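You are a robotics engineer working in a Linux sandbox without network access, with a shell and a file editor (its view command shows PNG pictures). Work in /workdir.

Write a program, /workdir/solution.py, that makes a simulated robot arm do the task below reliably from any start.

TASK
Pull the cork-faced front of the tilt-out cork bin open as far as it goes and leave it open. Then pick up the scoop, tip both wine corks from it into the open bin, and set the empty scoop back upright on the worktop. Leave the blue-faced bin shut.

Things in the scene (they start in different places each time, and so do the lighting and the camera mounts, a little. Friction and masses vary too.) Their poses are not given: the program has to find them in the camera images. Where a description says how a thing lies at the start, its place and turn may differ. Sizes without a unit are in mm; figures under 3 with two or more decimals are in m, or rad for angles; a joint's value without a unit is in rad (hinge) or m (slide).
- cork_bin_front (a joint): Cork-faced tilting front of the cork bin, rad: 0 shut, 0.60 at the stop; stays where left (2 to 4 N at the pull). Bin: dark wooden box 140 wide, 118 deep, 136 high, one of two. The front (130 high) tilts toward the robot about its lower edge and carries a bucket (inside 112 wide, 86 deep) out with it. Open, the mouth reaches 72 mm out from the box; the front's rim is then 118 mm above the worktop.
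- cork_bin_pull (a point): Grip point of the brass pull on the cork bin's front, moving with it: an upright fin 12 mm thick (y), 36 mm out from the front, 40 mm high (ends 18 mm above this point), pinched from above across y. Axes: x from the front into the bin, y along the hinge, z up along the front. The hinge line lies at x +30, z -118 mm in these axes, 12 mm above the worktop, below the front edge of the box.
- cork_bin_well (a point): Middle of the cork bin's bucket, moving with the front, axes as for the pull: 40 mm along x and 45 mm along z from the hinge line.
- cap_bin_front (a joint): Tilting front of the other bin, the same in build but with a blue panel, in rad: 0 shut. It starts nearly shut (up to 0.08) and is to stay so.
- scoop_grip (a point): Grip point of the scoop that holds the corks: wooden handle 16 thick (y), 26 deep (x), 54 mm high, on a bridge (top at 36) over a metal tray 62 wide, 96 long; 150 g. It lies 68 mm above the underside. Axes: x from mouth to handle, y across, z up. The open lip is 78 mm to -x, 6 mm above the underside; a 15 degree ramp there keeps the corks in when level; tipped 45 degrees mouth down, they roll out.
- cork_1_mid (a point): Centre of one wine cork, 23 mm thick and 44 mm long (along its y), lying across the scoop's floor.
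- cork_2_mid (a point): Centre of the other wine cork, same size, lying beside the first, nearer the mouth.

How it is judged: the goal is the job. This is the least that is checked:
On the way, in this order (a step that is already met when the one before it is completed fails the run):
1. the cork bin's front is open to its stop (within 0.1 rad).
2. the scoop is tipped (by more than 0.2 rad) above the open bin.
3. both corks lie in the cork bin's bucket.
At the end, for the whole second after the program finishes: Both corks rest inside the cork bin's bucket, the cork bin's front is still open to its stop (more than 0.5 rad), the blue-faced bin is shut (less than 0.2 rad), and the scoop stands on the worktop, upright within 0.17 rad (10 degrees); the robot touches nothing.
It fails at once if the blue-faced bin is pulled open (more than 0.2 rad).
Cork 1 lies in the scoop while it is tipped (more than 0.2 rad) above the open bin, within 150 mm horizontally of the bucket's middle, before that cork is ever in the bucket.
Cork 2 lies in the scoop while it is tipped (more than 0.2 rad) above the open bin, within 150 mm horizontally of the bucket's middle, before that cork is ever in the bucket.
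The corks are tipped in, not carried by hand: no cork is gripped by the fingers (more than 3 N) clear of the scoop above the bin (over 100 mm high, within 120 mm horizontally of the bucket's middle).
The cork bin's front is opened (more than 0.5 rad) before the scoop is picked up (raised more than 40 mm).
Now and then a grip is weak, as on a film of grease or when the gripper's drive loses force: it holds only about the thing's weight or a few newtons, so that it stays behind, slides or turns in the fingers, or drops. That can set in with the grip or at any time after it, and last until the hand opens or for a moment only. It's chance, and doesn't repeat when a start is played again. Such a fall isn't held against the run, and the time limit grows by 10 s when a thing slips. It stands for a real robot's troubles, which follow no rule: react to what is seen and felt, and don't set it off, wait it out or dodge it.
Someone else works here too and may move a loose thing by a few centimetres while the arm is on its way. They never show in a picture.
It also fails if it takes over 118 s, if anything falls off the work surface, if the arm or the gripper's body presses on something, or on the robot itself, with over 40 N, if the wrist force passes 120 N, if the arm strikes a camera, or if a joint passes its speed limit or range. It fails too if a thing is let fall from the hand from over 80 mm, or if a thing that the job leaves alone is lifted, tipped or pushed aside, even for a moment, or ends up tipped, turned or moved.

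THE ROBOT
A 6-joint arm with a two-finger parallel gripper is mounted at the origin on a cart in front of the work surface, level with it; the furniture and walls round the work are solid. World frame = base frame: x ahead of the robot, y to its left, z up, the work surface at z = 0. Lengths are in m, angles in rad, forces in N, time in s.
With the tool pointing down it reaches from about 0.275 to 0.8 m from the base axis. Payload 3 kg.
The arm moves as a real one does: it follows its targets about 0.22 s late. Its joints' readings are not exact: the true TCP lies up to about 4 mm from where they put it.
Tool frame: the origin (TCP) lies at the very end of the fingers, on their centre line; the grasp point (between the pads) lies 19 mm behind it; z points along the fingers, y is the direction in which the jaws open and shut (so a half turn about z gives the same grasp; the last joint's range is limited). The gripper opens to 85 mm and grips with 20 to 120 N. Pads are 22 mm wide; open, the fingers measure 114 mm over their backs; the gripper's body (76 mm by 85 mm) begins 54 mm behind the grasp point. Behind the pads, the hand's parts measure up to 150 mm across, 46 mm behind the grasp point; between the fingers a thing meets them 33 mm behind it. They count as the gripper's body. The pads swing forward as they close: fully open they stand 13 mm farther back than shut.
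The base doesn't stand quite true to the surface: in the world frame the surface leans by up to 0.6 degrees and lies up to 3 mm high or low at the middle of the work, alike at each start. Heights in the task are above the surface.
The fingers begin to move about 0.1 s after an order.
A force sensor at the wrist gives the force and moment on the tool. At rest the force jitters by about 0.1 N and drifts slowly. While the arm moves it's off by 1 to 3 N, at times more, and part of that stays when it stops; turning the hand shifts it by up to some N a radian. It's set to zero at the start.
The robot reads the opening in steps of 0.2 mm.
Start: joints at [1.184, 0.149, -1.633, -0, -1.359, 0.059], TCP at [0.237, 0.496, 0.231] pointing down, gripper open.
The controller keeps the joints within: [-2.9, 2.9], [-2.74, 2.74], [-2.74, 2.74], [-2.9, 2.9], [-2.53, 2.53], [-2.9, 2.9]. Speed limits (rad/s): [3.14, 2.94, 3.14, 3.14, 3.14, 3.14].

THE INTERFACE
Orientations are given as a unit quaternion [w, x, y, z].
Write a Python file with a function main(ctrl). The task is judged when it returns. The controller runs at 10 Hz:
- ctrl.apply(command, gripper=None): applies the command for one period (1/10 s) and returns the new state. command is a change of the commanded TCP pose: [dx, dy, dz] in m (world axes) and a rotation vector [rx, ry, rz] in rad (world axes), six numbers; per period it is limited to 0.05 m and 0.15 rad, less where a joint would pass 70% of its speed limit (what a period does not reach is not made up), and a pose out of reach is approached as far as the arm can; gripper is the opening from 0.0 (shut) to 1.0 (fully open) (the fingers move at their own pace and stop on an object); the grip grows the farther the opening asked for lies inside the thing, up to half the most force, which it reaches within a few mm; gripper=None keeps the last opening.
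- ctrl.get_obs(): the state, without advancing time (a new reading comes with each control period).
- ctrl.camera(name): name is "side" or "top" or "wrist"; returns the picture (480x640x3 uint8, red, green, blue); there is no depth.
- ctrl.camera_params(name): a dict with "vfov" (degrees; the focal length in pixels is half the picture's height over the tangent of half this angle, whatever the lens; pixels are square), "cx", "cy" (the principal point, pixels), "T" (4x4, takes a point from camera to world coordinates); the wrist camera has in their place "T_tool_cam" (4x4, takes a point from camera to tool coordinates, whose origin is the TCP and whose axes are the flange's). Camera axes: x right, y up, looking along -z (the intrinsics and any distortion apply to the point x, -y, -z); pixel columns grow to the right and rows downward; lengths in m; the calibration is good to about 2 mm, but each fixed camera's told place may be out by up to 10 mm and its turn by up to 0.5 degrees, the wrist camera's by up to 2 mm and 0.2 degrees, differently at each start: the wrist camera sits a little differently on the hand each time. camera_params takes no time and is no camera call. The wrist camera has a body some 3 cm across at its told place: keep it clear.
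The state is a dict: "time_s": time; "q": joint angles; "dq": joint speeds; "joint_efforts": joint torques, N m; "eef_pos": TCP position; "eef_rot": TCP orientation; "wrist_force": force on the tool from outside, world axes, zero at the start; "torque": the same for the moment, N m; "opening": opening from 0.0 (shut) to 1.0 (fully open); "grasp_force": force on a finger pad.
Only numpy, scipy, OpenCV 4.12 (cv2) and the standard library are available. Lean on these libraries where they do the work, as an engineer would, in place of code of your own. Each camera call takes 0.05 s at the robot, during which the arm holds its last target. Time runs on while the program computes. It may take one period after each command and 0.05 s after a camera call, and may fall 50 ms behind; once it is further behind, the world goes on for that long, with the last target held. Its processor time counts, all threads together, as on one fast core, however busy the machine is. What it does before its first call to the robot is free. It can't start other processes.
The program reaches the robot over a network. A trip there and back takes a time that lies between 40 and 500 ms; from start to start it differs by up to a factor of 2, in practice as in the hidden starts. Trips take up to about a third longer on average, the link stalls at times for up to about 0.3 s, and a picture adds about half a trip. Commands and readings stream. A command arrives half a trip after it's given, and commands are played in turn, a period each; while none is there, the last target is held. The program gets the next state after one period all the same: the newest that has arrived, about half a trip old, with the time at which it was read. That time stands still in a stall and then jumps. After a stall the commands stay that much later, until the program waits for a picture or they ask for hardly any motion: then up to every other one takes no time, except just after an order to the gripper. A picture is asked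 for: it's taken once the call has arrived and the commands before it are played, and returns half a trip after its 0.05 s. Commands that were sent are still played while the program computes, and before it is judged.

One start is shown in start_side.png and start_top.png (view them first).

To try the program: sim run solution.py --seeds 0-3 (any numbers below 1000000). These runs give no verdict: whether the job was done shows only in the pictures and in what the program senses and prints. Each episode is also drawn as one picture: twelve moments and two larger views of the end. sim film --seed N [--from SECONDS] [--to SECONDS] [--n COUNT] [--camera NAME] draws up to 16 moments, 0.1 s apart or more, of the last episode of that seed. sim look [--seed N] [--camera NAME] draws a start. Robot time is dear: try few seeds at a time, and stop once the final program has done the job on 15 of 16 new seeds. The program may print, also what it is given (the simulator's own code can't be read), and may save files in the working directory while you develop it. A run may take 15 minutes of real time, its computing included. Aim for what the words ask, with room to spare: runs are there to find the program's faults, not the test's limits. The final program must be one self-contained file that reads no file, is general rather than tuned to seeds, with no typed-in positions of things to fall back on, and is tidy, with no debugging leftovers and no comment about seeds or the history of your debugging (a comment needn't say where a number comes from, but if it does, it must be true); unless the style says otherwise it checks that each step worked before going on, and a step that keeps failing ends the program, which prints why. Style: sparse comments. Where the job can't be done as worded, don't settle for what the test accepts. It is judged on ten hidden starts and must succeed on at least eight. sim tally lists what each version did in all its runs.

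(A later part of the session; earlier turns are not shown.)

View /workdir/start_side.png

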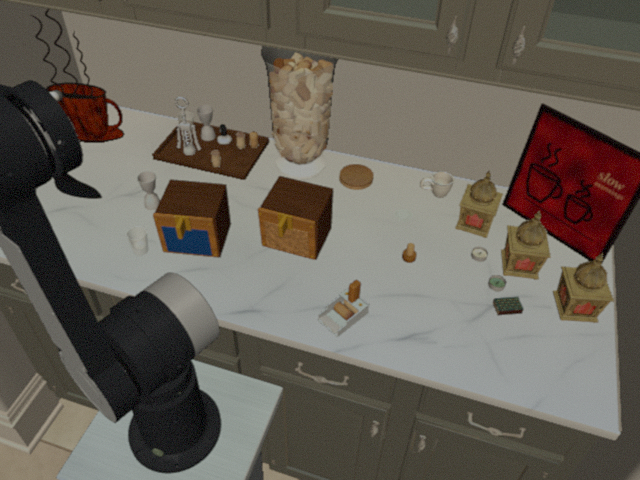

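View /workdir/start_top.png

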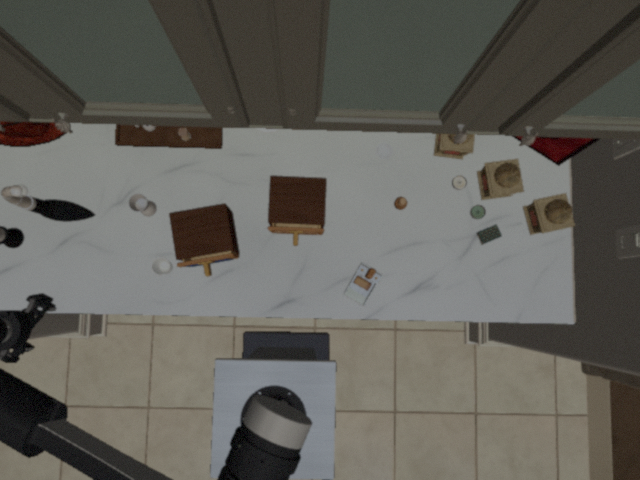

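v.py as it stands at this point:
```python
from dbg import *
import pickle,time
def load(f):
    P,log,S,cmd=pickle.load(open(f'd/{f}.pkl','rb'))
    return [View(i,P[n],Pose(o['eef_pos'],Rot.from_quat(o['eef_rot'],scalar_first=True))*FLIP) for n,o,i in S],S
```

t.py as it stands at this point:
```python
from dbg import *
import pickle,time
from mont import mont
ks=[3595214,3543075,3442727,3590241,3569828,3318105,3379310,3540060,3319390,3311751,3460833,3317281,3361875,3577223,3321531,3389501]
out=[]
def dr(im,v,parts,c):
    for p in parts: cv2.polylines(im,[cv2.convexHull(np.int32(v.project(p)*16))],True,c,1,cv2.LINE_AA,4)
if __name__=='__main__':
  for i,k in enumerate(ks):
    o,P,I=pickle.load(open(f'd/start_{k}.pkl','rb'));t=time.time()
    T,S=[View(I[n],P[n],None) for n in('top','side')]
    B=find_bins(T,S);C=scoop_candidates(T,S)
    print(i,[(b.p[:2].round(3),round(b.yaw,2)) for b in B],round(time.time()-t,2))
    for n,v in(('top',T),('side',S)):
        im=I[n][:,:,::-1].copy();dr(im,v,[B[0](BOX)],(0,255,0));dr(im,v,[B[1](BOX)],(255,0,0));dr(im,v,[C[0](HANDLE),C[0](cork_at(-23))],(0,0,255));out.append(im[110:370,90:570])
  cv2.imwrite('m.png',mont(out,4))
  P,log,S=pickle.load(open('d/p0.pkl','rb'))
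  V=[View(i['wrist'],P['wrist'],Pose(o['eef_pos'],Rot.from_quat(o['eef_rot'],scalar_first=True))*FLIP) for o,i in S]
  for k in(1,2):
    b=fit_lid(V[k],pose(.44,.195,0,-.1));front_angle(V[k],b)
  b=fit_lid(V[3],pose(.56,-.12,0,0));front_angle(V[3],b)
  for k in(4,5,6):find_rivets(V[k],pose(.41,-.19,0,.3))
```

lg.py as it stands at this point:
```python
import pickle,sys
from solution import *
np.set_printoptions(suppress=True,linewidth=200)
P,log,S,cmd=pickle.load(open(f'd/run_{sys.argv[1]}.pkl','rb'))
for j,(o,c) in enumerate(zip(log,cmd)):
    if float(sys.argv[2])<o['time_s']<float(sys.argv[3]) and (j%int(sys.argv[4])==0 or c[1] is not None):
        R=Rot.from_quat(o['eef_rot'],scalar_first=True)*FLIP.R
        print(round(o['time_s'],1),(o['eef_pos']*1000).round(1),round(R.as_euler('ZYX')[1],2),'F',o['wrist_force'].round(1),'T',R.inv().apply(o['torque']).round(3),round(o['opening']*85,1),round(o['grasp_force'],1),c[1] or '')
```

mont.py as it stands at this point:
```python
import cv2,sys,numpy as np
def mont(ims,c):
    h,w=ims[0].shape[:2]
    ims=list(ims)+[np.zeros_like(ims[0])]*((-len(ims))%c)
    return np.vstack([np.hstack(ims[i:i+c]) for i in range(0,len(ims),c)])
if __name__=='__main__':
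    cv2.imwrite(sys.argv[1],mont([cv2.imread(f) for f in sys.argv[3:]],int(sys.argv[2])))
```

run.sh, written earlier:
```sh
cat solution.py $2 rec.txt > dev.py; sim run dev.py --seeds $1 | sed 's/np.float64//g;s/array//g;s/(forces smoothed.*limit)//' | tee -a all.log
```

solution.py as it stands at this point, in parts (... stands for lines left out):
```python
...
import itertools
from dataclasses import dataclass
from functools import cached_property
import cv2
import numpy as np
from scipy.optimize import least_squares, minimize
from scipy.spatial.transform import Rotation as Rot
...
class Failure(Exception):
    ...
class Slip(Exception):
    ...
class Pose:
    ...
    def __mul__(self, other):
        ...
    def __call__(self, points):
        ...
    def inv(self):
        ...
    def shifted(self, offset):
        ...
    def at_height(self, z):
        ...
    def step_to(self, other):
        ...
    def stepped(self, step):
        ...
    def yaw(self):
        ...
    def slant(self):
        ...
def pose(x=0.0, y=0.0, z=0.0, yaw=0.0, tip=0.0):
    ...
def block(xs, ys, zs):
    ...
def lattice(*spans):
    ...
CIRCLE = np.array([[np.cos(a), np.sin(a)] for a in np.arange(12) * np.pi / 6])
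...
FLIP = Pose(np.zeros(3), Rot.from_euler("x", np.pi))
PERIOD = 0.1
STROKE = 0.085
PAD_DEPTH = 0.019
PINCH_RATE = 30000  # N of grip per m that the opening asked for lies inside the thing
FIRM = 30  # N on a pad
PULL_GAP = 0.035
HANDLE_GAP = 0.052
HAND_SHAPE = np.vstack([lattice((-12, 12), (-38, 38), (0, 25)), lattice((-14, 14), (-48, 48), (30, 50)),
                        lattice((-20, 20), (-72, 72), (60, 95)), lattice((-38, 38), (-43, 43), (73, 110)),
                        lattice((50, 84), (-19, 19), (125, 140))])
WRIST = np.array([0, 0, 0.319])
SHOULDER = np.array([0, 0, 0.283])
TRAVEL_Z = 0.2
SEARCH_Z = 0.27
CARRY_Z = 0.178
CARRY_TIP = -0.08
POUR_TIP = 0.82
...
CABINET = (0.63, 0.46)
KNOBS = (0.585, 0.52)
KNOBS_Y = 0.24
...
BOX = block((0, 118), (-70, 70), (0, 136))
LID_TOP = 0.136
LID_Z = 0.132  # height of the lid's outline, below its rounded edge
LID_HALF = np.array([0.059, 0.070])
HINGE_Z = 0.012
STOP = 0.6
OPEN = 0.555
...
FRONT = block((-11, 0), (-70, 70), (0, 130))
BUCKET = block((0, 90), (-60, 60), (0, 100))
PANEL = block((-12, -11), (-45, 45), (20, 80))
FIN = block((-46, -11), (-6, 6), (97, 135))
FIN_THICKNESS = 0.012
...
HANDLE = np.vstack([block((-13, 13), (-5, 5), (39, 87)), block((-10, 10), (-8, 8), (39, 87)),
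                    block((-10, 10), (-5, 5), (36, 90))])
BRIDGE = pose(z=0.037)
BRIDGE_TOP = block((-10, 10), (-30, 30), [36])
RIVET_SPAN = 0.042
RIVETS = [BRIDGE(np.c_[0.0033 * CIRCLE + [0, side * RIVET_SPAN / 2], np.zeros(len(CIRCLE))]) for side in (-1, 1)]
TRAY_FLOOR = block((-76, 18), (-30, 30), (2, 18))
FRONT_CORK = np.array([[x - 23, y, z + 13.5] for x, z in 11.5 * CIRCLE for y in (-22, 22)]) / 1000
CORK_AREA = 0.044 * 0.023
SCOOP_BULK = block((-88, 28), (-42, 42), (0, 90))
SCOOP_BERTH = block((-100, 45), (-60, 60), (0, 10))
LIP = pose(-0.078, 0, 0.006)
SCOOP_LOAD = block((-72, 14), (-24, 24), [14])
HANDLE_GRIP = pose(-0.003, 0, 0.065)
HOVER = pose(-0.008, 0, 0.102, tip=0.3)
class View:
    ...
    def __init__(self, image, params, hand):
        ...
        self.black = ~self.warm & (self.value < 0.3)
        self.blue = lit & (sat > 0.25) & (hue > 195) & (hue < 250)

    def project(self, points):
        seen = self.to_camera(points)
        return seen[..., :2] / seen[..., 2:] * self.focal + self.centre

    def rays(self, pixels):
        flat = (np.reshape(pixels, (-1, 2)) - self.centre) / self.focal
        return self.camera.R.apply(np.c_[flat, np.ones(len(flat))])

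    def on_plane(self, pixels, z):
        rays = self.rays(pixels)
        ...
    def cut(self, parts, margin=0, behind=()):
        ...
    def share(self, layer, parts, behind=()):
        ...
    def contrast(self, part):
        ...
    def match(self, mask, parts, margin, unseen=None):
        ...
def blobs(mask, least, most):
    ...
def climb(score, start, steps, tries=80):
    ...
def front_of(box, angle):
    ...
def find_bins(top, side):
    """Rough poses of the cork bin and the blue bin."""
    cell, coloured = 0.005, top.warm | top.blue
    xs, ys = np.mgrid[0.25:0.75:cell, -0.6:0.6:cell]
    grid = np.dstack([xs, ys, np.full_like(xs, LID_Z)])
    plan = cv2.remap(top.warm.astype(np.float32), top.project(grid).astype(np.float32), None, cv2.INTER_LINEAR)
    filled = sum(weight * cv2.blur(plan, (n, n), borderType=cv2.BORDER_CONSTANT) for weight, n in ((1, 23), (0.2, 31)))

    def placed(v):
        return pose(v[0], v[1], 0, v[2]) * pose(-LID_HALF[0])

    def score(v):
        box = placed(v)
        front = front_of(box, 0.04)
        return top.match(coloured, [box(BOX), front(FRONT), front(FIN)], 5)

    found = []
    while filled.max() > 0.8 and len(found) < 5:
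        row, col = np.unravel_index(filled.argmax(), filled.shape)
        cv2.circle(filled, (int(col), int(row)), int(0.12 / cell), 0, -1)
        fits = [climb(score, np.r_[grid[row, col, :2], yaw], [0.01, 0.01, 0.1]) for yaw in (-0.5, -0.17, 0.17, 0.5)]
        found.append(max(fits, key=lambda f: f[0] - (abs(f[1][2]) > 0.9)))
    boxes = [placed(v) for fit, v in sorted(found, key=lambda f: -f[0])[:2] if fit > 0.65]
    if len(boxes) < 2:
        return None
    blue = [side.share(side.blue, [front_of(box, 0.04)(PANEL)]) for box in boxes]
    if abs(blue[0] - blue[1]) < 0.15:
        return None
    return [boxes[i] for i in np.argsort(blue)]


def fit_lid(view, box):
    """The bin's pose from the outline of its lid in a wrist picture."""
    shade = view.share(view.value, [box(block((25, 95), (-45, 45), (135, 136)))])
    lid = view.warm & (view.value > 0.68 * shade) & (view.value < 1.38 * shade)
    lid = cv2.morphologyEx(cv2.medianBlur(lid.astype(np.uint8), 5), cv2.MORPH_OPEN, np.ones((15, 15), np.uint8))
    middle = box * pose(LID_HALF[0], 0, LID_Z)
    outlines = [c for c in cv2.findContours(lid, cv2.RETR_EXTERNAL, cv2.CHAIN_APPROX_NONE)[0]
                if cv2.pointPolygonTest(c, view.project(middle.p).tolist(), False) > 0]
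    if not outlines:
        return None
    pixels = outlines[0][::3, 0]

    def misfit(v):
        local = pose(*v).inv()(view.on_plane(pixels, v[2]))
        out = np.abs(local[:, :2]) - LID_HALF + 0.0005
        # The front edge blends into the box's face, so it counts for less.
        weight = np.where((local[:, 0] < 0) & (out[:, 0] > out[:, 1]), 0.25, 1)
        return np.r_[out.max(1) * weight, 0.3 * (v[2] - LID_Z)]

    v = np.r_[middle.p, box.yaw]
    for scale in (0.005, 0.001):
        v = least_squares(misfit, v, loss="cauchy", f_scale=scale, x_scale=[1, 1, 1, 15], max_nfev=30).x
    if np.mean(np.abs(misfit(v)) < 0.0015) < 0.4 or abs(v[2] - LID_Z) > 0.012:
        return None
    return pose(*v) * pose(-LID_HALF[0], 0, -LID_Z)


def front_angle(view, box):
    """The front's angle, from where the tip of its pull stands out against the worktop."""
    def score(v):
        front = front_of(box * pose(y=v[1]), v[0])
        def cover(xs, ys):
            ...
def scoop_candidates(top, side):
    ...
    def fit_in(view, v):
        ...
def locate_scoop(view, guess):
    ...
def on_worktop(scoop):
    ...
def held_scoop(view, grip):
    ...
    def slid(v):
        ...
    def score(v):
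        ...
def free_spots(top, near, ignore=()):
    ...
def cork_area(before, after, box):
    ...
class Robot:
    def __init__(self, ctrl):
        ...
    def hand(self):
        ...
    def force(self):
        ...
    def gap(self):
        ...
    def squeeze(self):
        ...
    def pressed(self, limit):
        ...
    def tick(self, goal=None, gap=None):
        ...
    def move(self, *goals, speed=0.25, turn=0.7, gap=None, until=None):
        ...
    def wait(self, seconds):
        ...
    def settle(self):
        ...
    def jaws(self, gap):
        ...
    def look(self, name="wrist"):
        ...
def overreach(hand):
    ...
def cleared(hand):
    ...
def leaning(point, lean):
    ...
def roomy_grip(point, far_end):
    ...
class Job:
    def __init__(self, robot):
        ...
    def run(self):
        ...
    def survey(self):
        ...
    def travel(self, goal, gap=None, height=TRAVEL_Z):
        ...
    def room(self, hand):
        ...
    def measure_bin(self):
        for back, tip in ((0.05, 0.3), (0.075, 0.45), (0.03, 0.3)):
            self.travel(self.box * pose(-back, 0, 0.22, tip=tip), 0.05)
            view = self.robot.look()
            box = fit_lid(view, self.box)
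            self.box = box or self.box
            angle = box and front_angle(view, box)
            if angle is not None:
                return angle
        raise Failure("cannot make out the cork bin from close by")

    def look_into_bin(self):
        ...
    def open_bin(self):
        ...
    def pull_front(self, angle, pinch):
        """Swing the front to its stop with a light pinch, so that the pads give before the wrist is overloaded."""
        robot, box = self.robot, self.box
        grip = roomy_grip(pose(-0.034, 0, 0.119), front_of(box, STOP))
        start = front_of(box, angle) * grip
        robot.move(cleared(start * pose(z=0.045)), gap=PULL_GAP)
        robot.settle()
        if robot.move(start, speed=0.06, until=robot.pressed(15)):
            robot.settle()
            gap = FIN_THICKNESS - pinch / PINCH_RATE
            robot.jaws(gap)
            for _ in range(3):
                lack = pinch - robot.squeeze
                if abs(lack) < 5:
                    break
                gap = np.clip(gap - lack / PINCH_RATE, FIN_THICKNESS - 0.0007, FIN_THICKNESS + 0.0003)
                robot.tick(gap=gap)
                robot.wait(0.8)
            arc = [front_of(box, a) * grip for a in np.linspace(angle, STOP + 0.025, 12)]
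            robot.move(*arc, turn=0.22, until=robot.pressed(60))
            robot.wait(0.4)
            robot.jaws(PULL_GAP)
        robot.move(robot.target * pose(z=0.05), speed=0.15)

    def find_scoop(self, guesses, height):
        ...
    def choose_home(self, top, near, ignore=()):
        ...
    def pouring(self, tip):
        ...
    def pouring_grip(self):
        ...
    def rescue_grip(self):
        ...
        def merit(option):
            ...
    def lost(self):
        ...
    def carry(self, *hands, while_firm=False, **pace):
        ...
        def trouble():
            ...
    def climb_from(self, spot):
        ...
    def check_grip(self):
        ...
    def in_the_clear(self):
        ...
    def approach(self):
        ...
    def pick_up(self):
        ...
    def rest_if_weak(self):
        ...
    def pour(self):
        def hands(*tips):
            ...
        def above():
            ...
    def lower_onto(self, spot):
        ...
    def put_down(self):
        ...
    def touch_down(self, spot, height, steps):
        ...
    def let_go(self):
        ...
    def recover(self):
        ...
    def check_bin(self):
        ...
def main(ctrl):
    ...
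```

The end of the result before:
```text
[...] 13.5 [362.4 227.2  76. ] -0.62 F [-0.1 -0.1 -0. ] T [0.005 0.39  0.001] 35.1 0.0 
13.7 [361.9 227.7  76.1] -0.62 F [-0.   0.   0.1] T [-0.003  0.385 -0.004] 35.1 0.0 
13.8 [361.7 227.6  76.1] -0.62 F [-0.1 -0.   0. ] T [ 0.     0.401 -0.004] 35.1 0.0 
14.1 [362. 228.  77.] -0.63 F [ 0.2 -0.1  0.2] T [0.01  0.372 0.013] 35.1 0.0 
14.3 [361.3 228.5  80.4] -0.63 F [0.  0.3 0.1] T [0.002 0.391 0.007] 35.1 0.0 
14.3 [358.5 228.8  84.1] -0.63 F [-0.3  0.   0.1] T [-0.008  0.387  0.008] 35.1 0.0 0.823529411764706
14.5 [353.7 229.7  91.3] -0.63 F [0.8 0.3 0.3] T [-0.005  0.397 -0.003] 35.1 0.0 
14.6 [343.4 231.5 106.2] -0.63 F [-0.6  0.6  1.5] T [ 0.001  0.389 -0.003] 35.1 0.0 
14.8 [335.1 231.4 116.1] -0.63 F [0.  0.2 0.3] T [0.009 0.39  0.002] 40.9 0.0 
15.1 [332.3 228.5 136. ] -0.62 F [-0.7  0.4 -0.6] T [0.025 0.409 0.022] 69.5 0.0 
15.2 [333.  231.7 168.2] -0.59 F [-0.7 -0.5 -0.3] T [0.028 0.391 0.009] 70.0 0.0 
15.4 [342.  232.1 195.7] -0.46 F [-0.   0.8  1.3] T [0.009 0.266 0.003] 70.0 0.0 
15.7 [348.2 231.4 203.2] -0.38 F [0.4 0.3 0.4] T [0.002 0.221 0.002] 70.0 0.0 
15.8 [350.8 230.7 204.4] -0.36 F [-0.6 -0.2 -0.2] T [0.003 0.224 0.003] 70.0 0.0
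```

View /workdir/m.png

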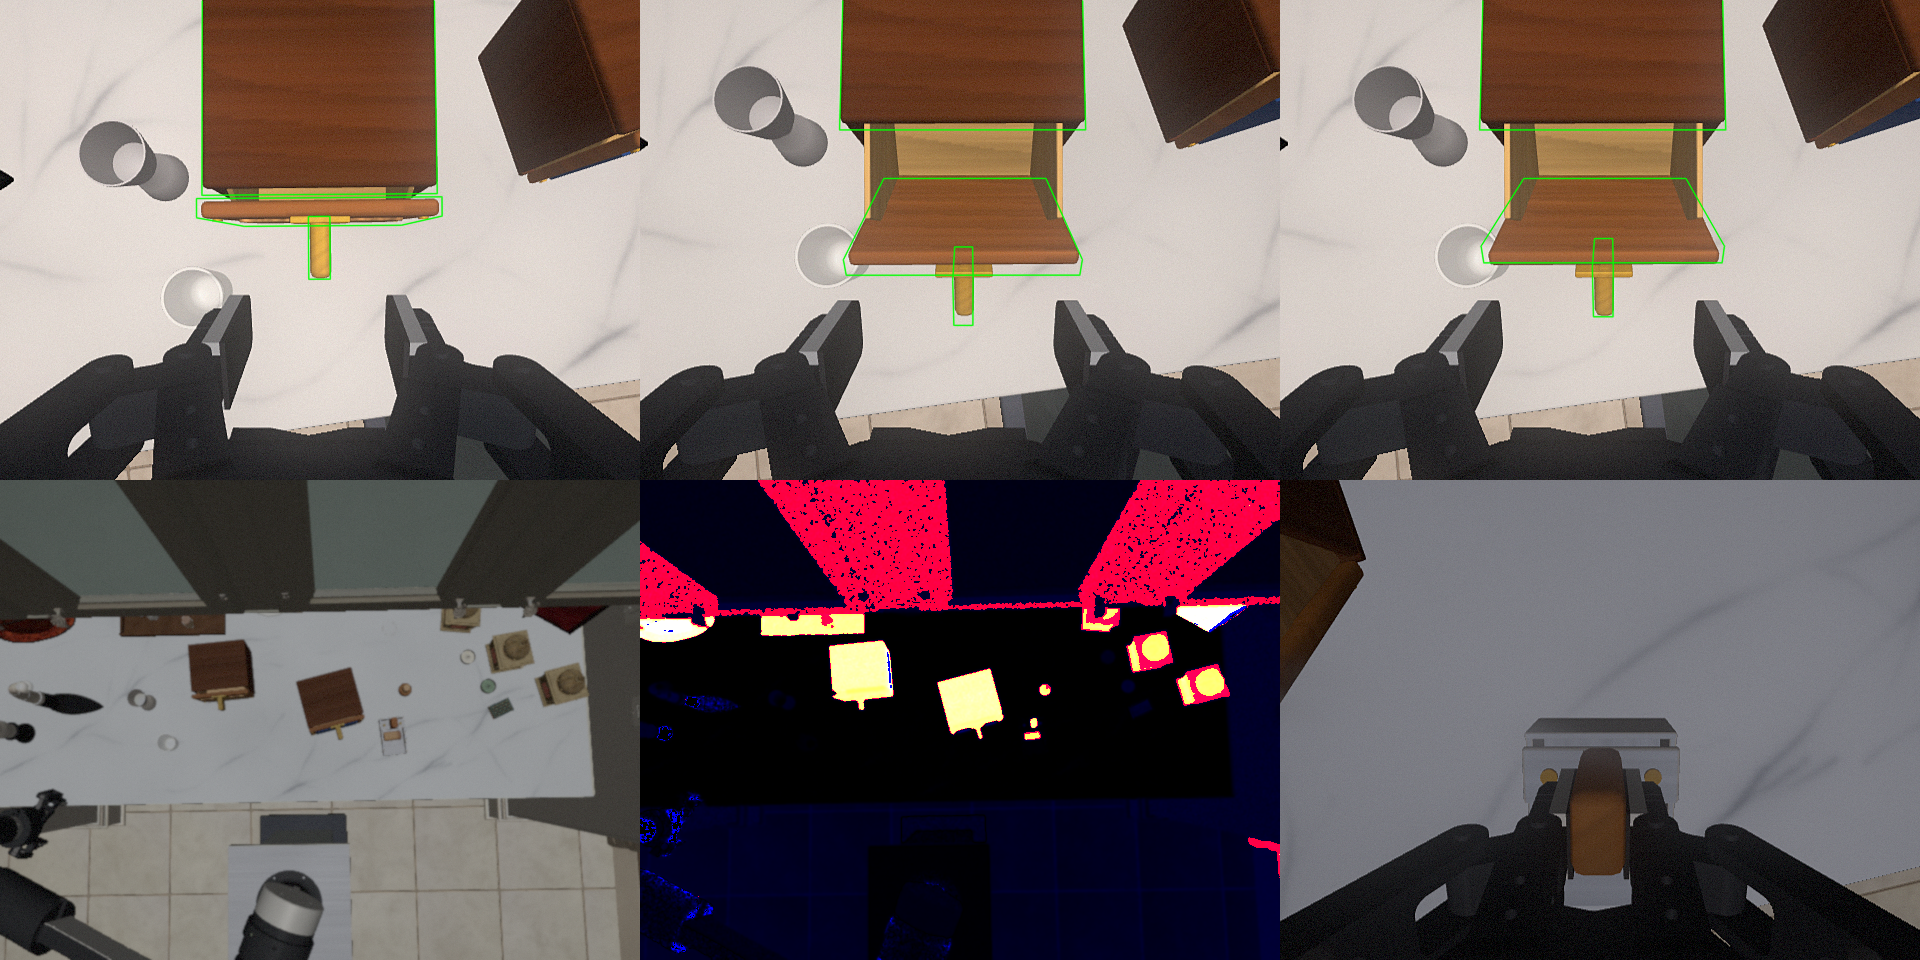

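```bash
cd /workdir; python3 - <<'E'
s=open('dbg.py').read()
def rep(a,b):
    global s
    assert a in s,a
    s=s.replace(a,b)
rep('''        found.append(max(fits, key=lambda f: f[0] - (abs(f[1][2]) > 0.9)))
    boxes = [placed(v) for fit, v in sorted(found, key=lambda f: -f[0])[:2] if fit > 0.65]
''','''        fit, v = max(fits, key=lambda f: f[0] - (abs(f[1][2]) > 0.9))
        if fit > 0.65 and np.linalg.norm(v[:2] - grid[row, col, :2]) < 0.05:
            found.append((fit + top.share(top.sat, [placed(v)(BOX)]), placed(v)))
    boxes = [box for _, box in sorted(found, key=lambda f: -f[0])[:2]]
''')
rep("while filled.max() > 0.8 and len(found) < 5:","while filled.max() > 0.8:")
rep('''((0.05, 0.3), (0.075, 0.45), (0.03, 0.3)):
            self.travel(self.box * pose(-back, 0, 0.22, tip=tip), 0.05)''','''((0.045, 0.36), (0.045, 0.33), (0.075, 0.45), (0.03, 0.3)):
            self.travel(self.box * pose(-back, 0, 0.22, tip=tip), 0.07)''')
rep('''            self.box = box or self.box
            angle = box and front_angle(view, box)
            if angle is not None:
''','''            if box is None:
                continue
            self.box, angle = box, front_angle(view, box)
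            if angle is not None and view.frames(box(BOX)):
''')
rep('''    def rays(self''','''    def frames(self, points):
        pixels = self.project(points)
        return bool(np.all((pixels > 5) & (pixels < np.array(self.value.shape[::-1]) - 5)))

    def rays(self''')
open('dbg.py','w').write(s)
E
python3 -c "
from v import *
import glob
for f in glob.glob('d/run_*'):
    V,S=load(f[2:-4]);assert find_bins(V[0],V[1])
"| sed 's/np.float64//g'; python3 t.py | grep bins | sed 's/np.float64//g'; python3 lg.py 3220530 10 15.5 2; sim film --seed 106 --from 10 --to 14.4 --n 8 --camera wrist
```

```text
DBG bins [(1.29), (1.31)] [0.86 0.  ]
DBG bins [(1.44), (1.46)] [0.   0.93]
DBG bins [(1.45), (1.45)] [0.   0.87]
DBG bins [(1.44), (1.45)] [0.86 0.  ]
DBG bins [(1.54), (1.55)] [0.   0.89]
DBG bins [(1.46), (1.45)] [0.   0.89]
DBG bins [(1.17), (1.17)] [0.77 0.  ]
DBG bins [(1.5), (1.46)] [0.   0.84]
DBG bins [(1.5), (1.47)] [0.   0.88]
DBG bins [(1.53), (1.47)] [0.   0.94]
DBG bins [(1.49), (1.5)] [0.   0.89]
DBG bins [(1.48), (1.49)] [0.86 0.  ]
DBG bins [(1.34), (1.29)] [0.   0.76]
DBG bins [(1.49), (1.52)] [0.   0.71]
DBG bins [(1.34), (1.47)] [0.   0.69]
DBG bins [(1.49), (1.47)] [0.   0.78]
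DBG bins [(1.48), (1.51)] [0.   0.81]
DBG bins [(1.51), (1.48)] [0.   0.71]
DBG bins [(1.24), (1.25)] [0.69 0.  ]
DBG bins [(1.51), (1.47)] [0.   0.71]
10.2 [ 514.3 -111.2  113. ] 0.0 F [ 0.1 -0.2  0.6] T [0.345 0.035 0.088] 12.0 10.6 
10.4 [ 514.3 -111.2  113. ] 0.0 F [-0.1 -0.2  0.7] T [0.342 0.037 0.076] 12.0 10.6 
10.6 [ 514.3 -111.2  113. ] 0.0 F [ 0.  -0.2  0.6] T [0.331 0.054 0.09 ] 12.0 10.6 
10.8 [ 514.3 -111.2  113. ] 0.0 F [-0.2 -0.2  0.6] T [0.344 0.035 0.083] 12.0 10.6 
11.0 [ 514.3 -111.2  112.8] 0.0 F [-4.3  1.4 30.4] T [0.682 0.829 0.1  ] 12.0 14.1 
11.2 [ 512.9 -111.1  111.3] -0.01 F [-6.6 -6.7 33.4] T [-0.627  1.211  0.104] 12.0 18.9 
11.4 [ 510.3 -111.1  110.3] -0.04 F [ -7.5 -13.5  31.5] T [-1.567  1.256 -0.064] 12.0 25.6 
11.6 [ 505.7 -111.1  108.4] -0.09 F [ -7.7 -11.1  30.4] T [-1.006  1.001 -0.231] 12.0 28.9 
11.8 [ 501.8 -111.1  106.5] -0.13 F [ -9.3 -11.5  31.1] T [-1.099  1.011 -0.262] 12.0 28.5 
12.0 [ 497.3 -111.   104.2] -0.18 F [-11.5 -11.5  32. ] T [-1.225  1.004 -0.292] 12.0 28.1 
12.2 [ 494.3 -110.9  102.5] -0.21 F [-12.2 -12.4  32.3] T [-1.32   1.016 -0.328] 12.0 27.8 
12.4 [ 489.8 -110.8   99.6] -0.26 F [-14.4 -12.3  32.8] T [-1.471  1.031 -0.354] 12.0 27.4 
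12.6 [ 486.2 -110.7   97. ] -0.3 F [-16.6 -13.3  33.2] T [-1.619  1.049 -0.383] 12.0 27.0 
12.8 [ 482.6 -110.6   94.2] -0.35 F [-18.9 -13.8  34.5] T [-1.778  1.092 -0.425] 12.0 26.7 
13.0 [ 478.6 -110.4   90.8] -0.39 F [-21.3 -15.4  35.6] T [-2.018  1.151 -0.439] 12.0 26.3 
13.2 [ 475.2 -110.4   87.6] -0.44 F [-23.8 -16.5  35.2] T [-2.297  1.167 -0.464] 12.0 25.7 
13.4 [ 472.1 -110.2   84.4] -0.48 F [-28.1 -15.7  37.8] T [-2.435  1.245 -0.5  ] 12.0 25.6 
13.6 [ 468.9 -110.1   80.9] -0.52 F [-31.  -17.2  37. ] T [-2.545  1.243 -0.505] 12.0 25.1 
13.8 [ 465.8 -110.    77. ] -0.57 F [-32.9 -18.6  36.3] T [-2.846  1.332 -0.504] 12.0 24.8 
14.0 [ 464.9 -110.    75.4] -0.6 F [-17.9 -13.8  32.7] T [-1.855  0.093 -0.168] 12.0 23.7 0.411764705882353
14.2 [ 465.3 -110.1   75.4] -0.62 F [-10.7  -9.9  32.3] T [-1.085 -0.866 -0.118] 12.0 23.9 
14.4 [ 465.4 -110.1   75.4] -0.63 F [-11.1  -9.6  34. ] T [-1.013 -0.913 -0.127] 12.0 24.6 
14.6 [ 462.7 -108.8   72.4] -0.62 F [-0.6 -1.  -0.1] T [0.018 0.452 0.001] 25.2 0.0 
14.7 [ 461.9 -108.5   71.5] -0.62 F [ 0.6 -0.3  0.5] T [-0.008  0.365  0.006] 35.1 0.0 
15.0 [ 461.6 -109.9   73.1] -0.62 F [ 0.1 -0.4  0.2] T [0.01  0.384 0.005] 35.1 0.0 
15.2 [ 461.6 -110.4   73.6] -0.63 F [0.3 0.1 0.3] T [0.013 0.39  0.008] 35.1 0.0 
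15.4 [ 461.5 -110.4   73.6] -0.63 F [ 0.3 -0.1  0.2] T [-0.     0.388  0.016] 35.1 0.0 
picture: /workdir/pics/part_1_106.png
Traceback (most recent call last):
  File "/workdir/t.py", line 15, in <module>
    im=I[n][:,:,::-1].copy();dr(im,v,[B[0](BOX)],(0,255,0));dr(im,v,[B[1](BOX)],(255,0,0));dr(im,v,[C[0](HANDLE),C[0](cork_at(-23))],(0,0,255));out.append(im[110:370,90:570])
                                                                                                                      ^^^^^^^
NameError: name 'cork_at' is not defined. Did you mean: 'cork_area'?
```

```bash
cd /workdir; python3 - <<'E'
s=open('dbg.py').read()
a="            arc = [front_of(box, a) * grip for a"
assert a in s
s=s.replace(a,"            # The arc runs a little wide, as pushing along the fingers tightens them.\n            arc = [front_of(box, a) * pose(z=0.002) * grip for a")
open('dbg.py','w').write(s)
E
sed '/print("DBG/d' dbg.py > solution.py; sim run solution.py --seeds 104,106 | sed 's/(forces smoothed.*limit)//'
```

```text
seed 104: ran (55.48 s, 0.12 s of it while the program computed)
  peaks : {'wrist_N': 27.79, 'joint_speed': 0.39}
  printed:
    1.6 corks' worth shows in the bucket
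    Done: the bin is open, both corks are in it and the scoop is back on the worktop.
seed 106: ran (52.78 s, 0.64 s of it while the program computed)
  peaks : {'wrist_N': 28.66, 'joint_speed': 0.28}
  printed:
    2.3 corks' worth shows in the bucket
    Done: the bin is open, both corks are in it and the scoop is back on the worktop.
seed 104 drawn, picture: /workdir/pics/film_63_104.png
seed 106 drawn, picture: /workdir/pics/film_63_106.png
2 run
```

```bash
cd /workdir; sim run solution.py --seeds 200-207 | sed 's/(forces smoothed.*limit)//' | tee final.log | grep -v -e drawn -e printed; cat > fe.py <<'E'
import re
from mont import *
F=re.findall(r'picture: (\S+)',open('final.log').read());out=[]
for f in F:
    i=cv2.imread(f)[675:].copy();cv2.putText(i,f[-7:-4],(10,60),0,1,(0,0,255),2);out.append(cv2.resize(i,None,fx=.85,fy=.85,interpolation=cv2.INTER_AREA))
cv2.imwrite('m.png',mont(out,2))
E
python3 fe.py
```

View /workdir/m.png

```text
seed 200: ran (51.95 s, 0.17 s of it while the program computed)
  peaks : {'wrist_N': 26.43, 'joint_speed': 0.46}
    2.1 corks' worth shows in the bucket
    Done: the bin is open, both corks are in it and the scoop is back on the worktop.
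seed 201: ran (47.47 s, 0.12 s of it while the program computed)
  peaks : {'wrist_N': 46.49, 'joint_speed': 0.38}
    1.6 corks' worth shows in the bucket
    Done: the bin is open, both corks are in it and the scoop is back on the worktop.
seed 202: ran (48.68 s, 0.12 s of it while the program computed)
  peaks : {'wrist_N': 35.15, 'joint_speed': 0.36}
    2.0 corks' worth shows in the bucket
    Done: the bin is open, both corks are in it and the scoop is back on the worktop.
seed 203: ran (56.25 s, 0.12 s of it while the program computed)
  peaks : {'wrist_N': 30.0, 'joint_speed': 0.45}
    1.7 corks' worth shows in the bucket
    Done: the bin is open, both corks are in it and the scoop is back on the worktop.
seed 204: ran (10.65 s, 0.18 s of it while the program computed)
  peaks : {'wrist_N': 0.74, 'joint_speed': 0.16}
    Stopped: cannot make out the cork bin from close by.
seed 205: ran (53.54 s, 0.12 s of it while the program computed)
  peaks : {'wrist_N': 35.11, 'joint_speed': 0.56}
    2.5 corks' worth shows in the bucket
    Done: the bin is open, both corks are in it and the scoop is back on the worktop.
seed 206: ran (51.08 s, 0.12 s of it while the program computed)
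  peaks : {'wrist_N': 27.41, 'joint_speed': 0.45}
    1.6 corks' worth shows in the bucket
    Done: the bin is open, both corks are in it and the scoop is back on the worktop.
seed 207: ran (49.31 s, 0.12 s of it while the program computed)
  peaks : {'wrist_N': 36.34, 'joint_speed': 0.37}
    1.7 corks' worth shows in the bucket
    Done: the bin is open, both corks are in it and the scoop is back on the worktop.
8 run
```

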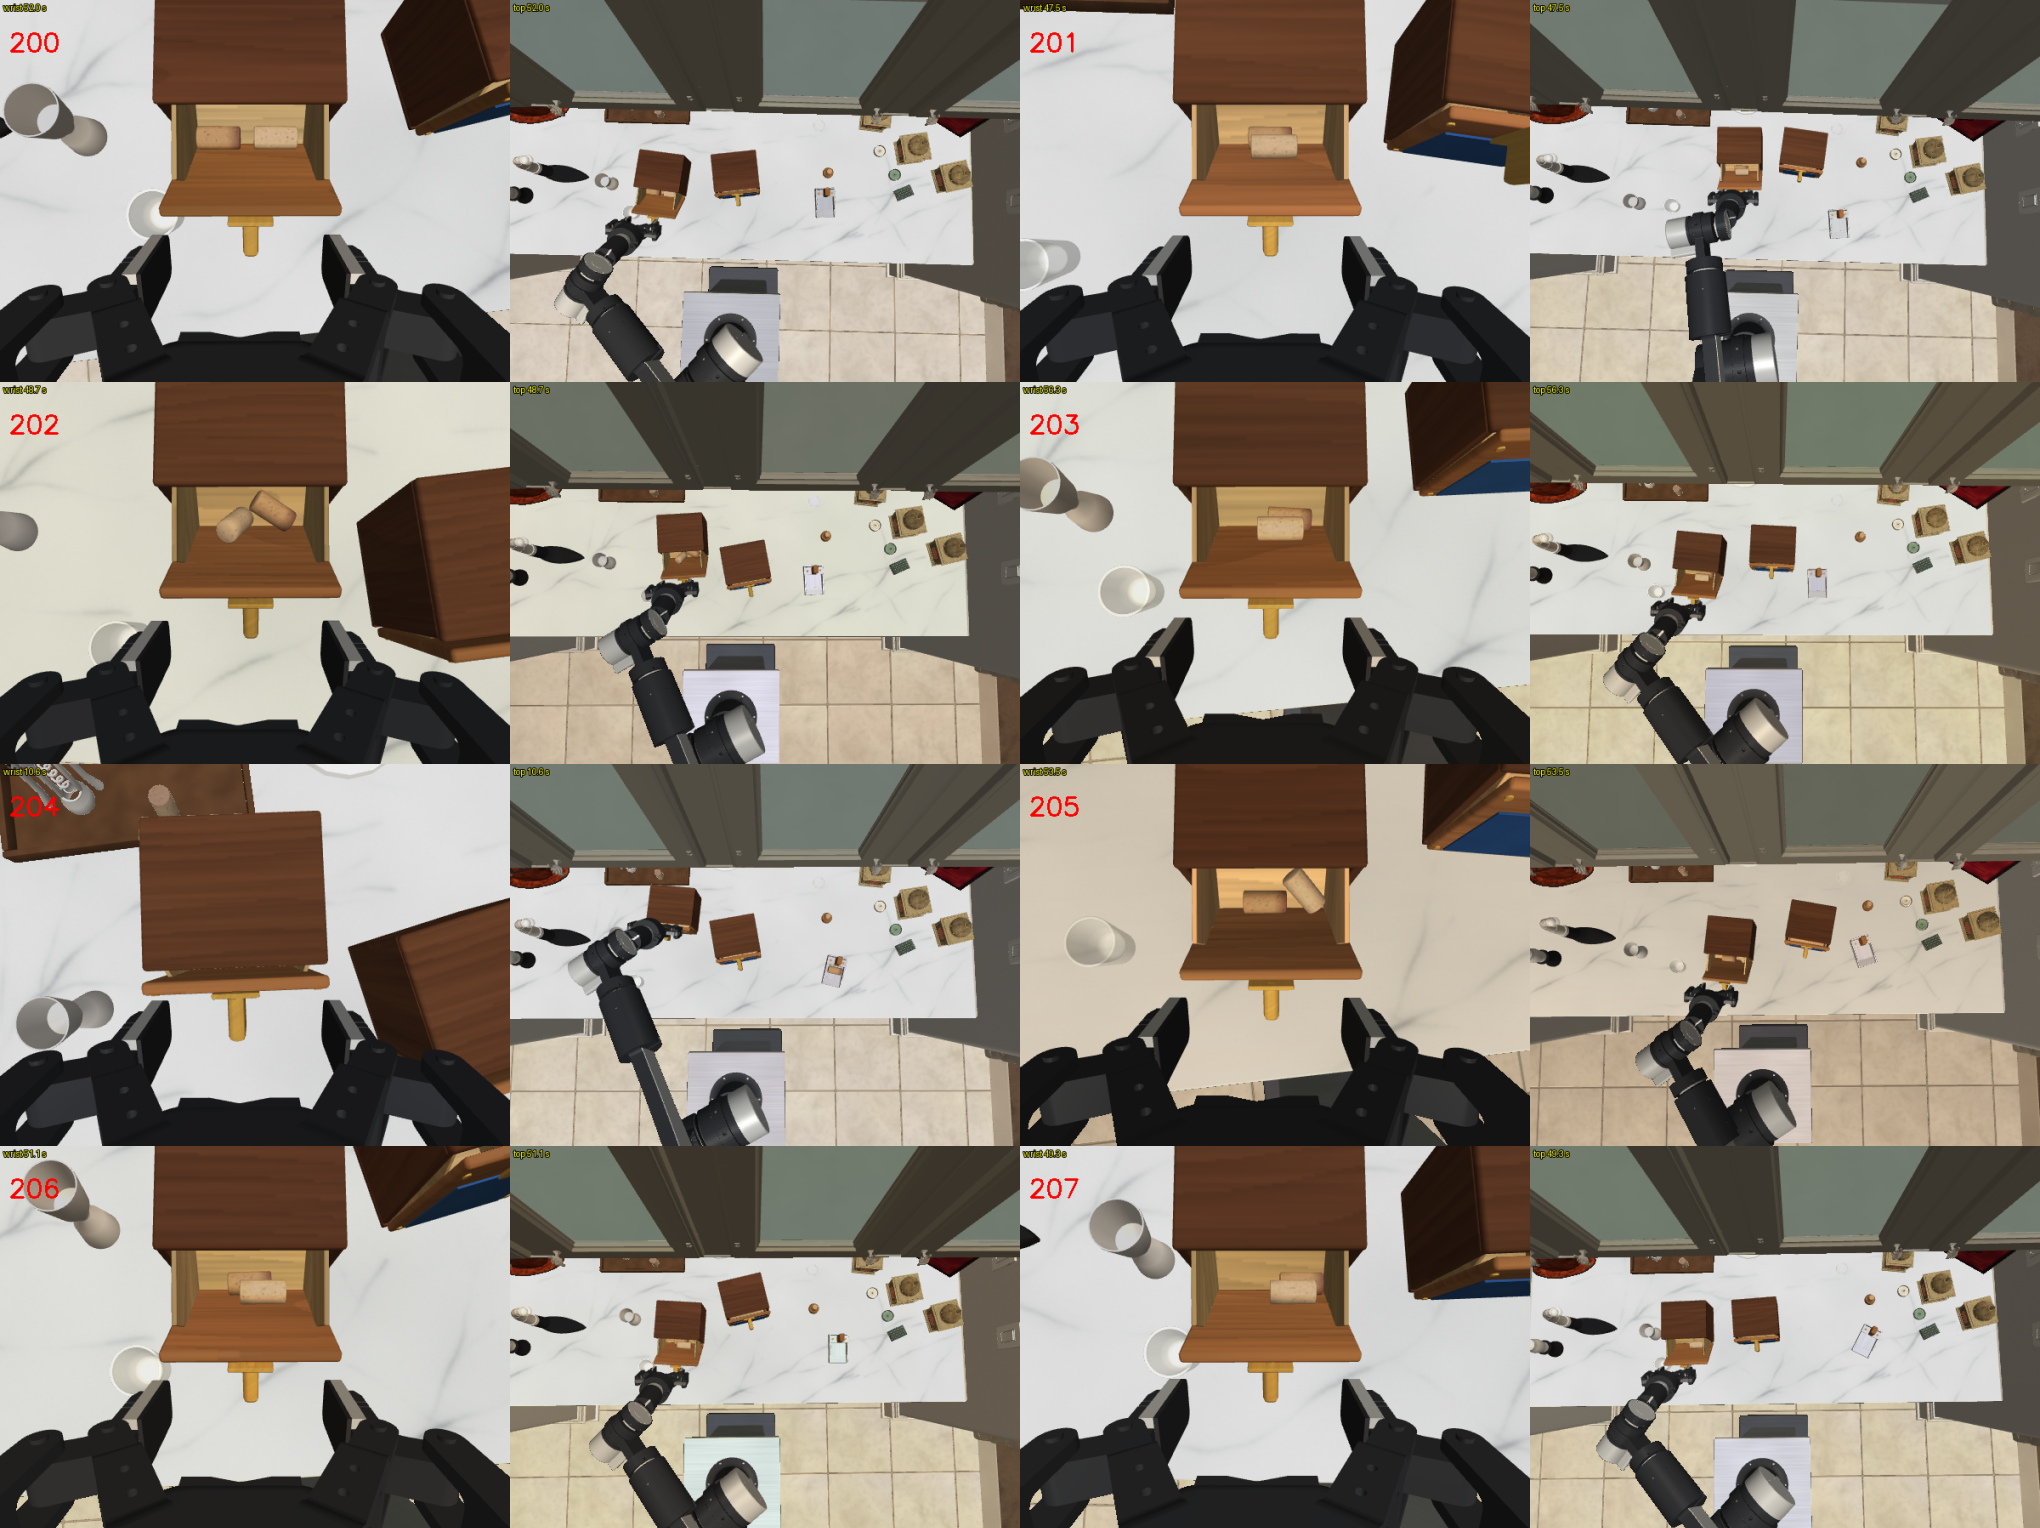

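```bash
cd /workdir; sh run.sh 204; k=$(grep REC all.log | tail -1 | awk '{print $2}'); cp d/run_$k.pkl d/tray.pkl; python3 -c "
from v import *
from mont import mont
V,S=load('tray');b=find_bins(V[0],V[1])[0];out=[]
for j in(2,4):
    v=V[j];sh=v.share(v.value,[b(block((25, 95), (-45, 45), (135, 136)))]);m=v.warm&(v.value>.68*sh)&(v.value<1.38*sh)
    L=cv2.GaussianBlur(np.log(v.value+.05),(0,0),.8);g=np.hypot(cv2.Sobel(L,-1,1,0),cv2.Sobel(L,-1,0,1))/8
    out+=[cv2.convertScaleAbs(S[j][2][:,:,::-1],alpha=1.6),np.uint8(np.dstack([m]*3))*255,np.uint8(np.dstack([np.clip(g/.06,0,1)]*3)*255)]
cv2.imwrite('m.png',mont(out,3))"
```

View /workdir/m.png

```text
seed 204: ran (10.59 s, 0.12 s of it while the program computed)
  peaks : {'wrist_N': 0.74, 'joint_speed': 0.17}
  printed:
    REC 3302399
    DBG bins [(1.46), (1.49)] [0.85 0.  ]
    DBG cands [((1.41), ([ 0.449, -0.342]), (-0.22)), ((0.95), ([ 0.586, -0.301]), (2.47))]
    DBG lid [ 0.6076  0.2107  0.1927 -0.1115] 0.48660714285714285
    DBG lid [ 0.6093  0.2087  0.1843 -0.1125] 0.5055928411633109
    DBG lid [ 0.5768  0.2194  0.2047 -0.35  ] 0.09975669099756691
    DBG lid [ 0.6085  0.2131  0.2039 -0.1072] 0.4672489082969432
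    Stopped: cannot make out the cork bin from close by.
seed 204 drawn, picture: /workdir/pics/film_72_204.png
1 run
DBG bins [np.float64(1.46), np.float64(1.49)] [0.85 0.  ]
```

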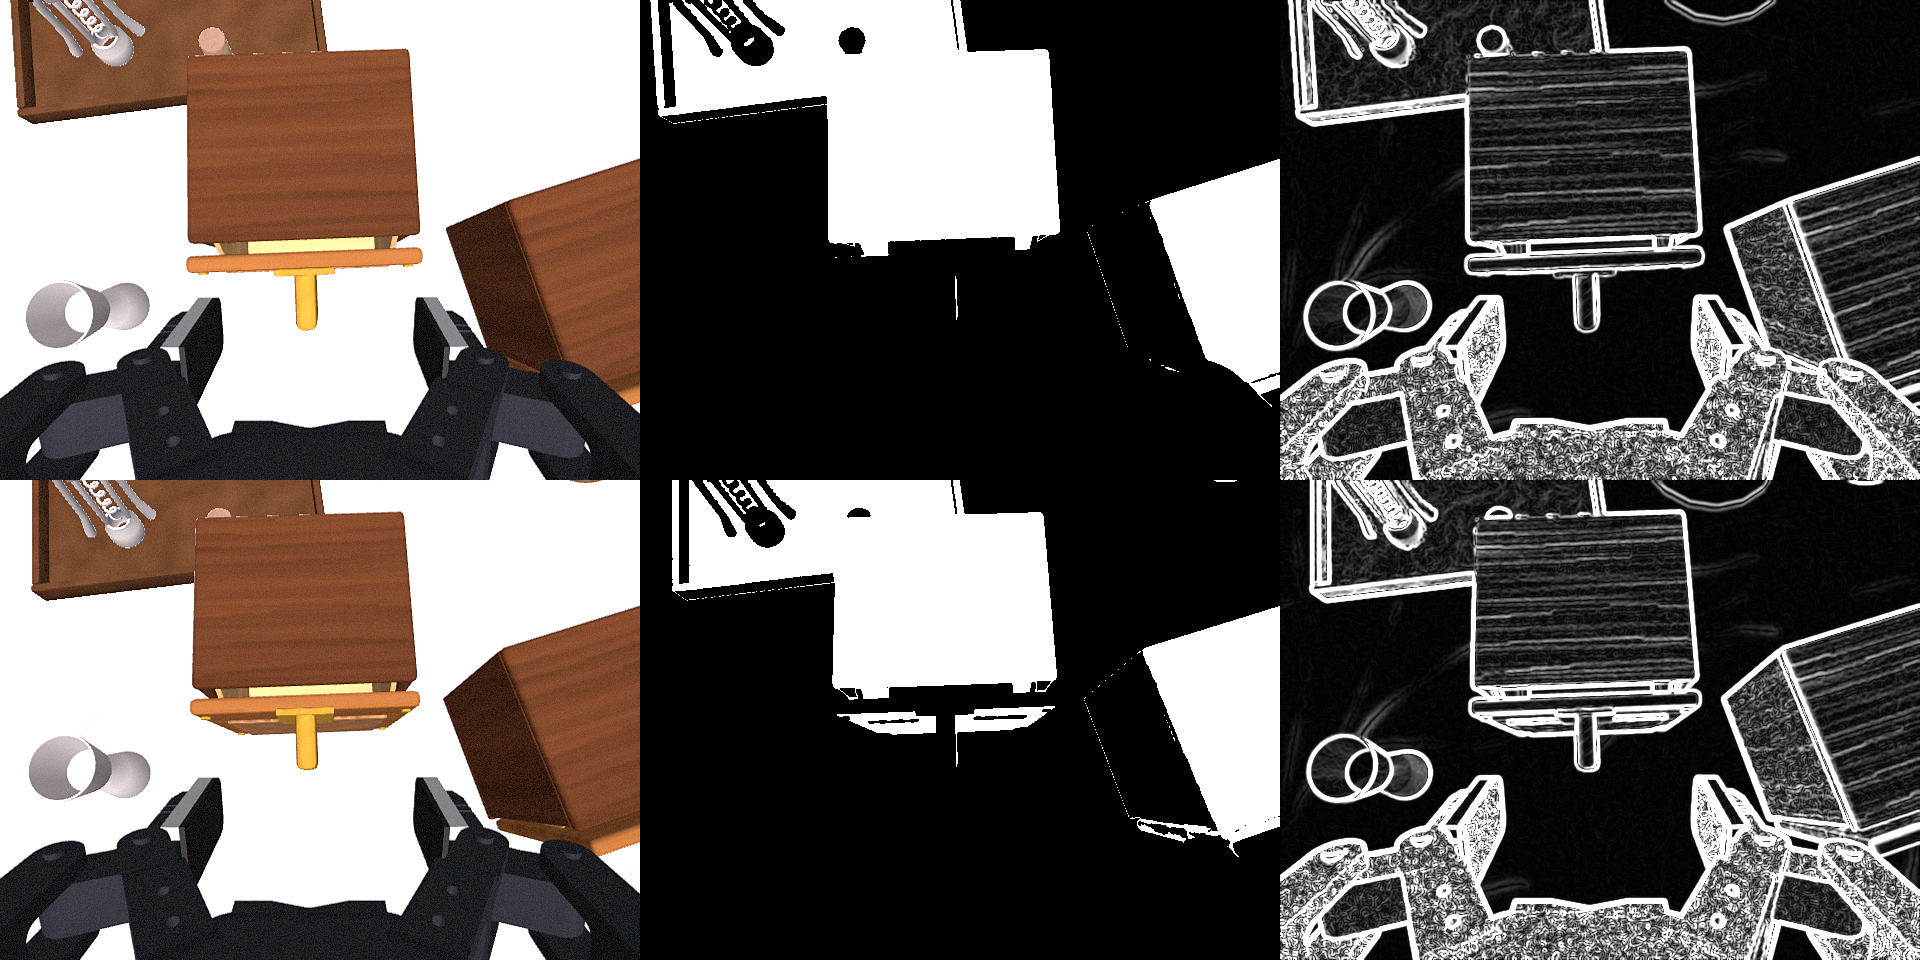

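```bash
cd /workdir; python3 - <<'E'
s=open('dbg.py').read()
a=s.index("    pixels = outlines[0][::3, 0]");b=s.index("    return pose(*v) * pose(-LID_HALF[0], 0, -LID_Z)")
s=s[:a]+'''    pixels = outlines[0][::3, 0]
    pixels = pixels[view.inside(pixels)]

    def misfit(v, pixels, front_weight=1.0):
        local = pose(*v).inv()(view.on_plane(pixels, v[2]))
        out = np.abs(local[:, :2]) - LID_HALF + 0.0005
        return out.max(1) * np.where((local[:, 0] < 0) & (out[:, 0] > out[:, 1]), front_weight, 1)

    # Brown things behind the bin join its outline: a fit at the nominal height weeds them out.
    rough = min((least_squares(lambda u: misfit(np.insert(u, 2, LID_Z), pixels), np.r_[middle.p[:2] + shift, box.yaw],
                               loss="cauchy", f_scale=0.002, x_scale=[1, 1, 15], max_nfev=25)
                 for shift in itertools.product((-0.012, 0.012), repeat=2)), key=lambda fit: fit.cost)
    pixels = pixels[np.abs(rough.fun) < 0.005]
    if len(pixels) < 120:
        return None
    # The front edge blends into the box's face, so it counts for less.
    v = least_squares(misfit, np.insert(rough.x, 2, LID_Z), args=(pixels, 0.25),
                      loss="cauchy", f_scale=0.001, x_scale=[1, 1, 1, 15], max_nfev=30).x
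    if abs(v[2] - LID_Z) > 0.012:
        return None
'''+s[b:]
a=s.index("    def frames(");b=s.index("    def rays(")
s=s[:a]+'''    def inside(self, pixels):
        return np.all((pixels > 5) & (pixels < np.array(self.value.shape[::-1]) - 5), axis=-1)

'''+s[b:]
s=s.replace("view.frames(box(BOX))","view.inside(view.project(box(BOX))).all()")
open('dbg.py','w').write(s)
E
python3 -c "
from v import *
import glob,io,contextlib
rng=np.random.default_rng(0)
for f in glob.glob('d/run_*'):
    V,S=load(f[2:-4])
    with contextlib.redirect_stdout(io.StringIO()):
        B=find_bins(V[0],V[1]);t=time.time();b=fit_lid(V[2],B[0]);t=time.time()-t;A=[front_angle(V[j],b) for j in(2,3)]
        R=[fit_lid(V[2],b*pose(*rng.uniform(-.025,.025,2),0,rng.uniform(-.15,.15))) for _ in range(15)]
    print(f,b.p.round(4),np.round(A,3),sum(r is None for r in R),max(np.linalg.norm(r.p-b.p) for r in R if r).round(4),round(t,2))
"; sed '/print("DBG/d' dbg.py > solution.py; sim run solution.py --seeds 204 | sed 's/(forces smoothed.*limit)//'
```

```text
d/run_3389501.pkl [0.5247 0.0699 0.0022] [0.071 0.595] 0 0.0005 0.03
d/run_3590241.pkl [ 0.4904 -0.0352  0.0023] [0.    0.581] 0 0.0001 0.03
d/run_3569828.pkl [ 5.413e-01  5.380e-02 -2.000e-04] [0.04 0.59] 0 0.0004 0.03
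d/run_3442727.pkl [0.492  0.0354 0.0008] [0.044 0.596] 0 0.0001 0.02
d/run_3632847.pkl [ 5.06e-01 -8.31e-02  1.00e-04] [0.034 0.595] 0 0.0001 0.03
d/run_3319390.pkl [0.4098 0.259  0.0041] [0.031 0.587] 0 0.0005 0.03
d/run_3379310.pkl [0.4441 0.22   0.0047] [0.003 0.594] 0 0.0002 0.03
d/run_3361875.pkl [ 4.990e-01 -1.641e-01  3.000e-04] [0.063 0.596] 0 0.0007 0.03
d/run_3566877.pkl [ 0.4786 -0.0479 -0.    ] [0.04  0.591] 0 0.0004 0.03
d/run_3308092.pkl [0.4511 0.2162 0.004 ] [0.054 0.576] 0 0.0003 0.03
d/run_3321531.pkl [ 4.491e-01 -1.059e-01 -2.000e-04] [0.039 0.591] 0 0.0004 0.03
d/run_3302399.pkl [0.5537 0.2022 0.0019] [0.052 0.053] 0 0.0004 0.03
d/run_3301041.pkl [0.5408 0.1538 0.0014] [0.057 0.588] 0 0.0002 0.03
d/run_3382780.pkl [0.5305 0.0647 0.0011] [0.012 0.592] 0 0.0002 0.03
d/run_3543075.pkl [ 4.598e-01 -1.550e-02  1.000e-04] [-0.002  0.599] 0 0.0004 0.02
d/run_3543750.pkl [ 4.824e-01 -6.160e-02 -2.000e-04] [0.06  0.596] 0 0.0002 0.03
d/run_3406211.pkl [0.4518 0.2471 0.0045] [0.035 0.595] 0 0.0007 0.03
d/run_3220530.pkl [ 5.479e-01 -1.115e-01  3.000e-04] [-0.003  0.595] 0 0.0007 0.02
d/run_3595214.pkl [0.4308 0.1859 0.0038] [0.063 0.067] 0 0.0003 0.03
d/run_3566825.pkl [0.4222 0.1608 0.0033] [0.048 0.591] 0 0.0003 0.02
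seed 204: ran (50.55 s, 0.18 s of it while the program computed)
  peaks : {'wrist_N': 24.2, 'joint_speed': 0.47}
  printed:
    1.8 corks' worth shows in the bucket
    Done: the bin is open, both corks are in it and the scoop is back on the worktop.
seed 204 drawn, picture: /workdir/pics/film_73_204.png
1 run
```

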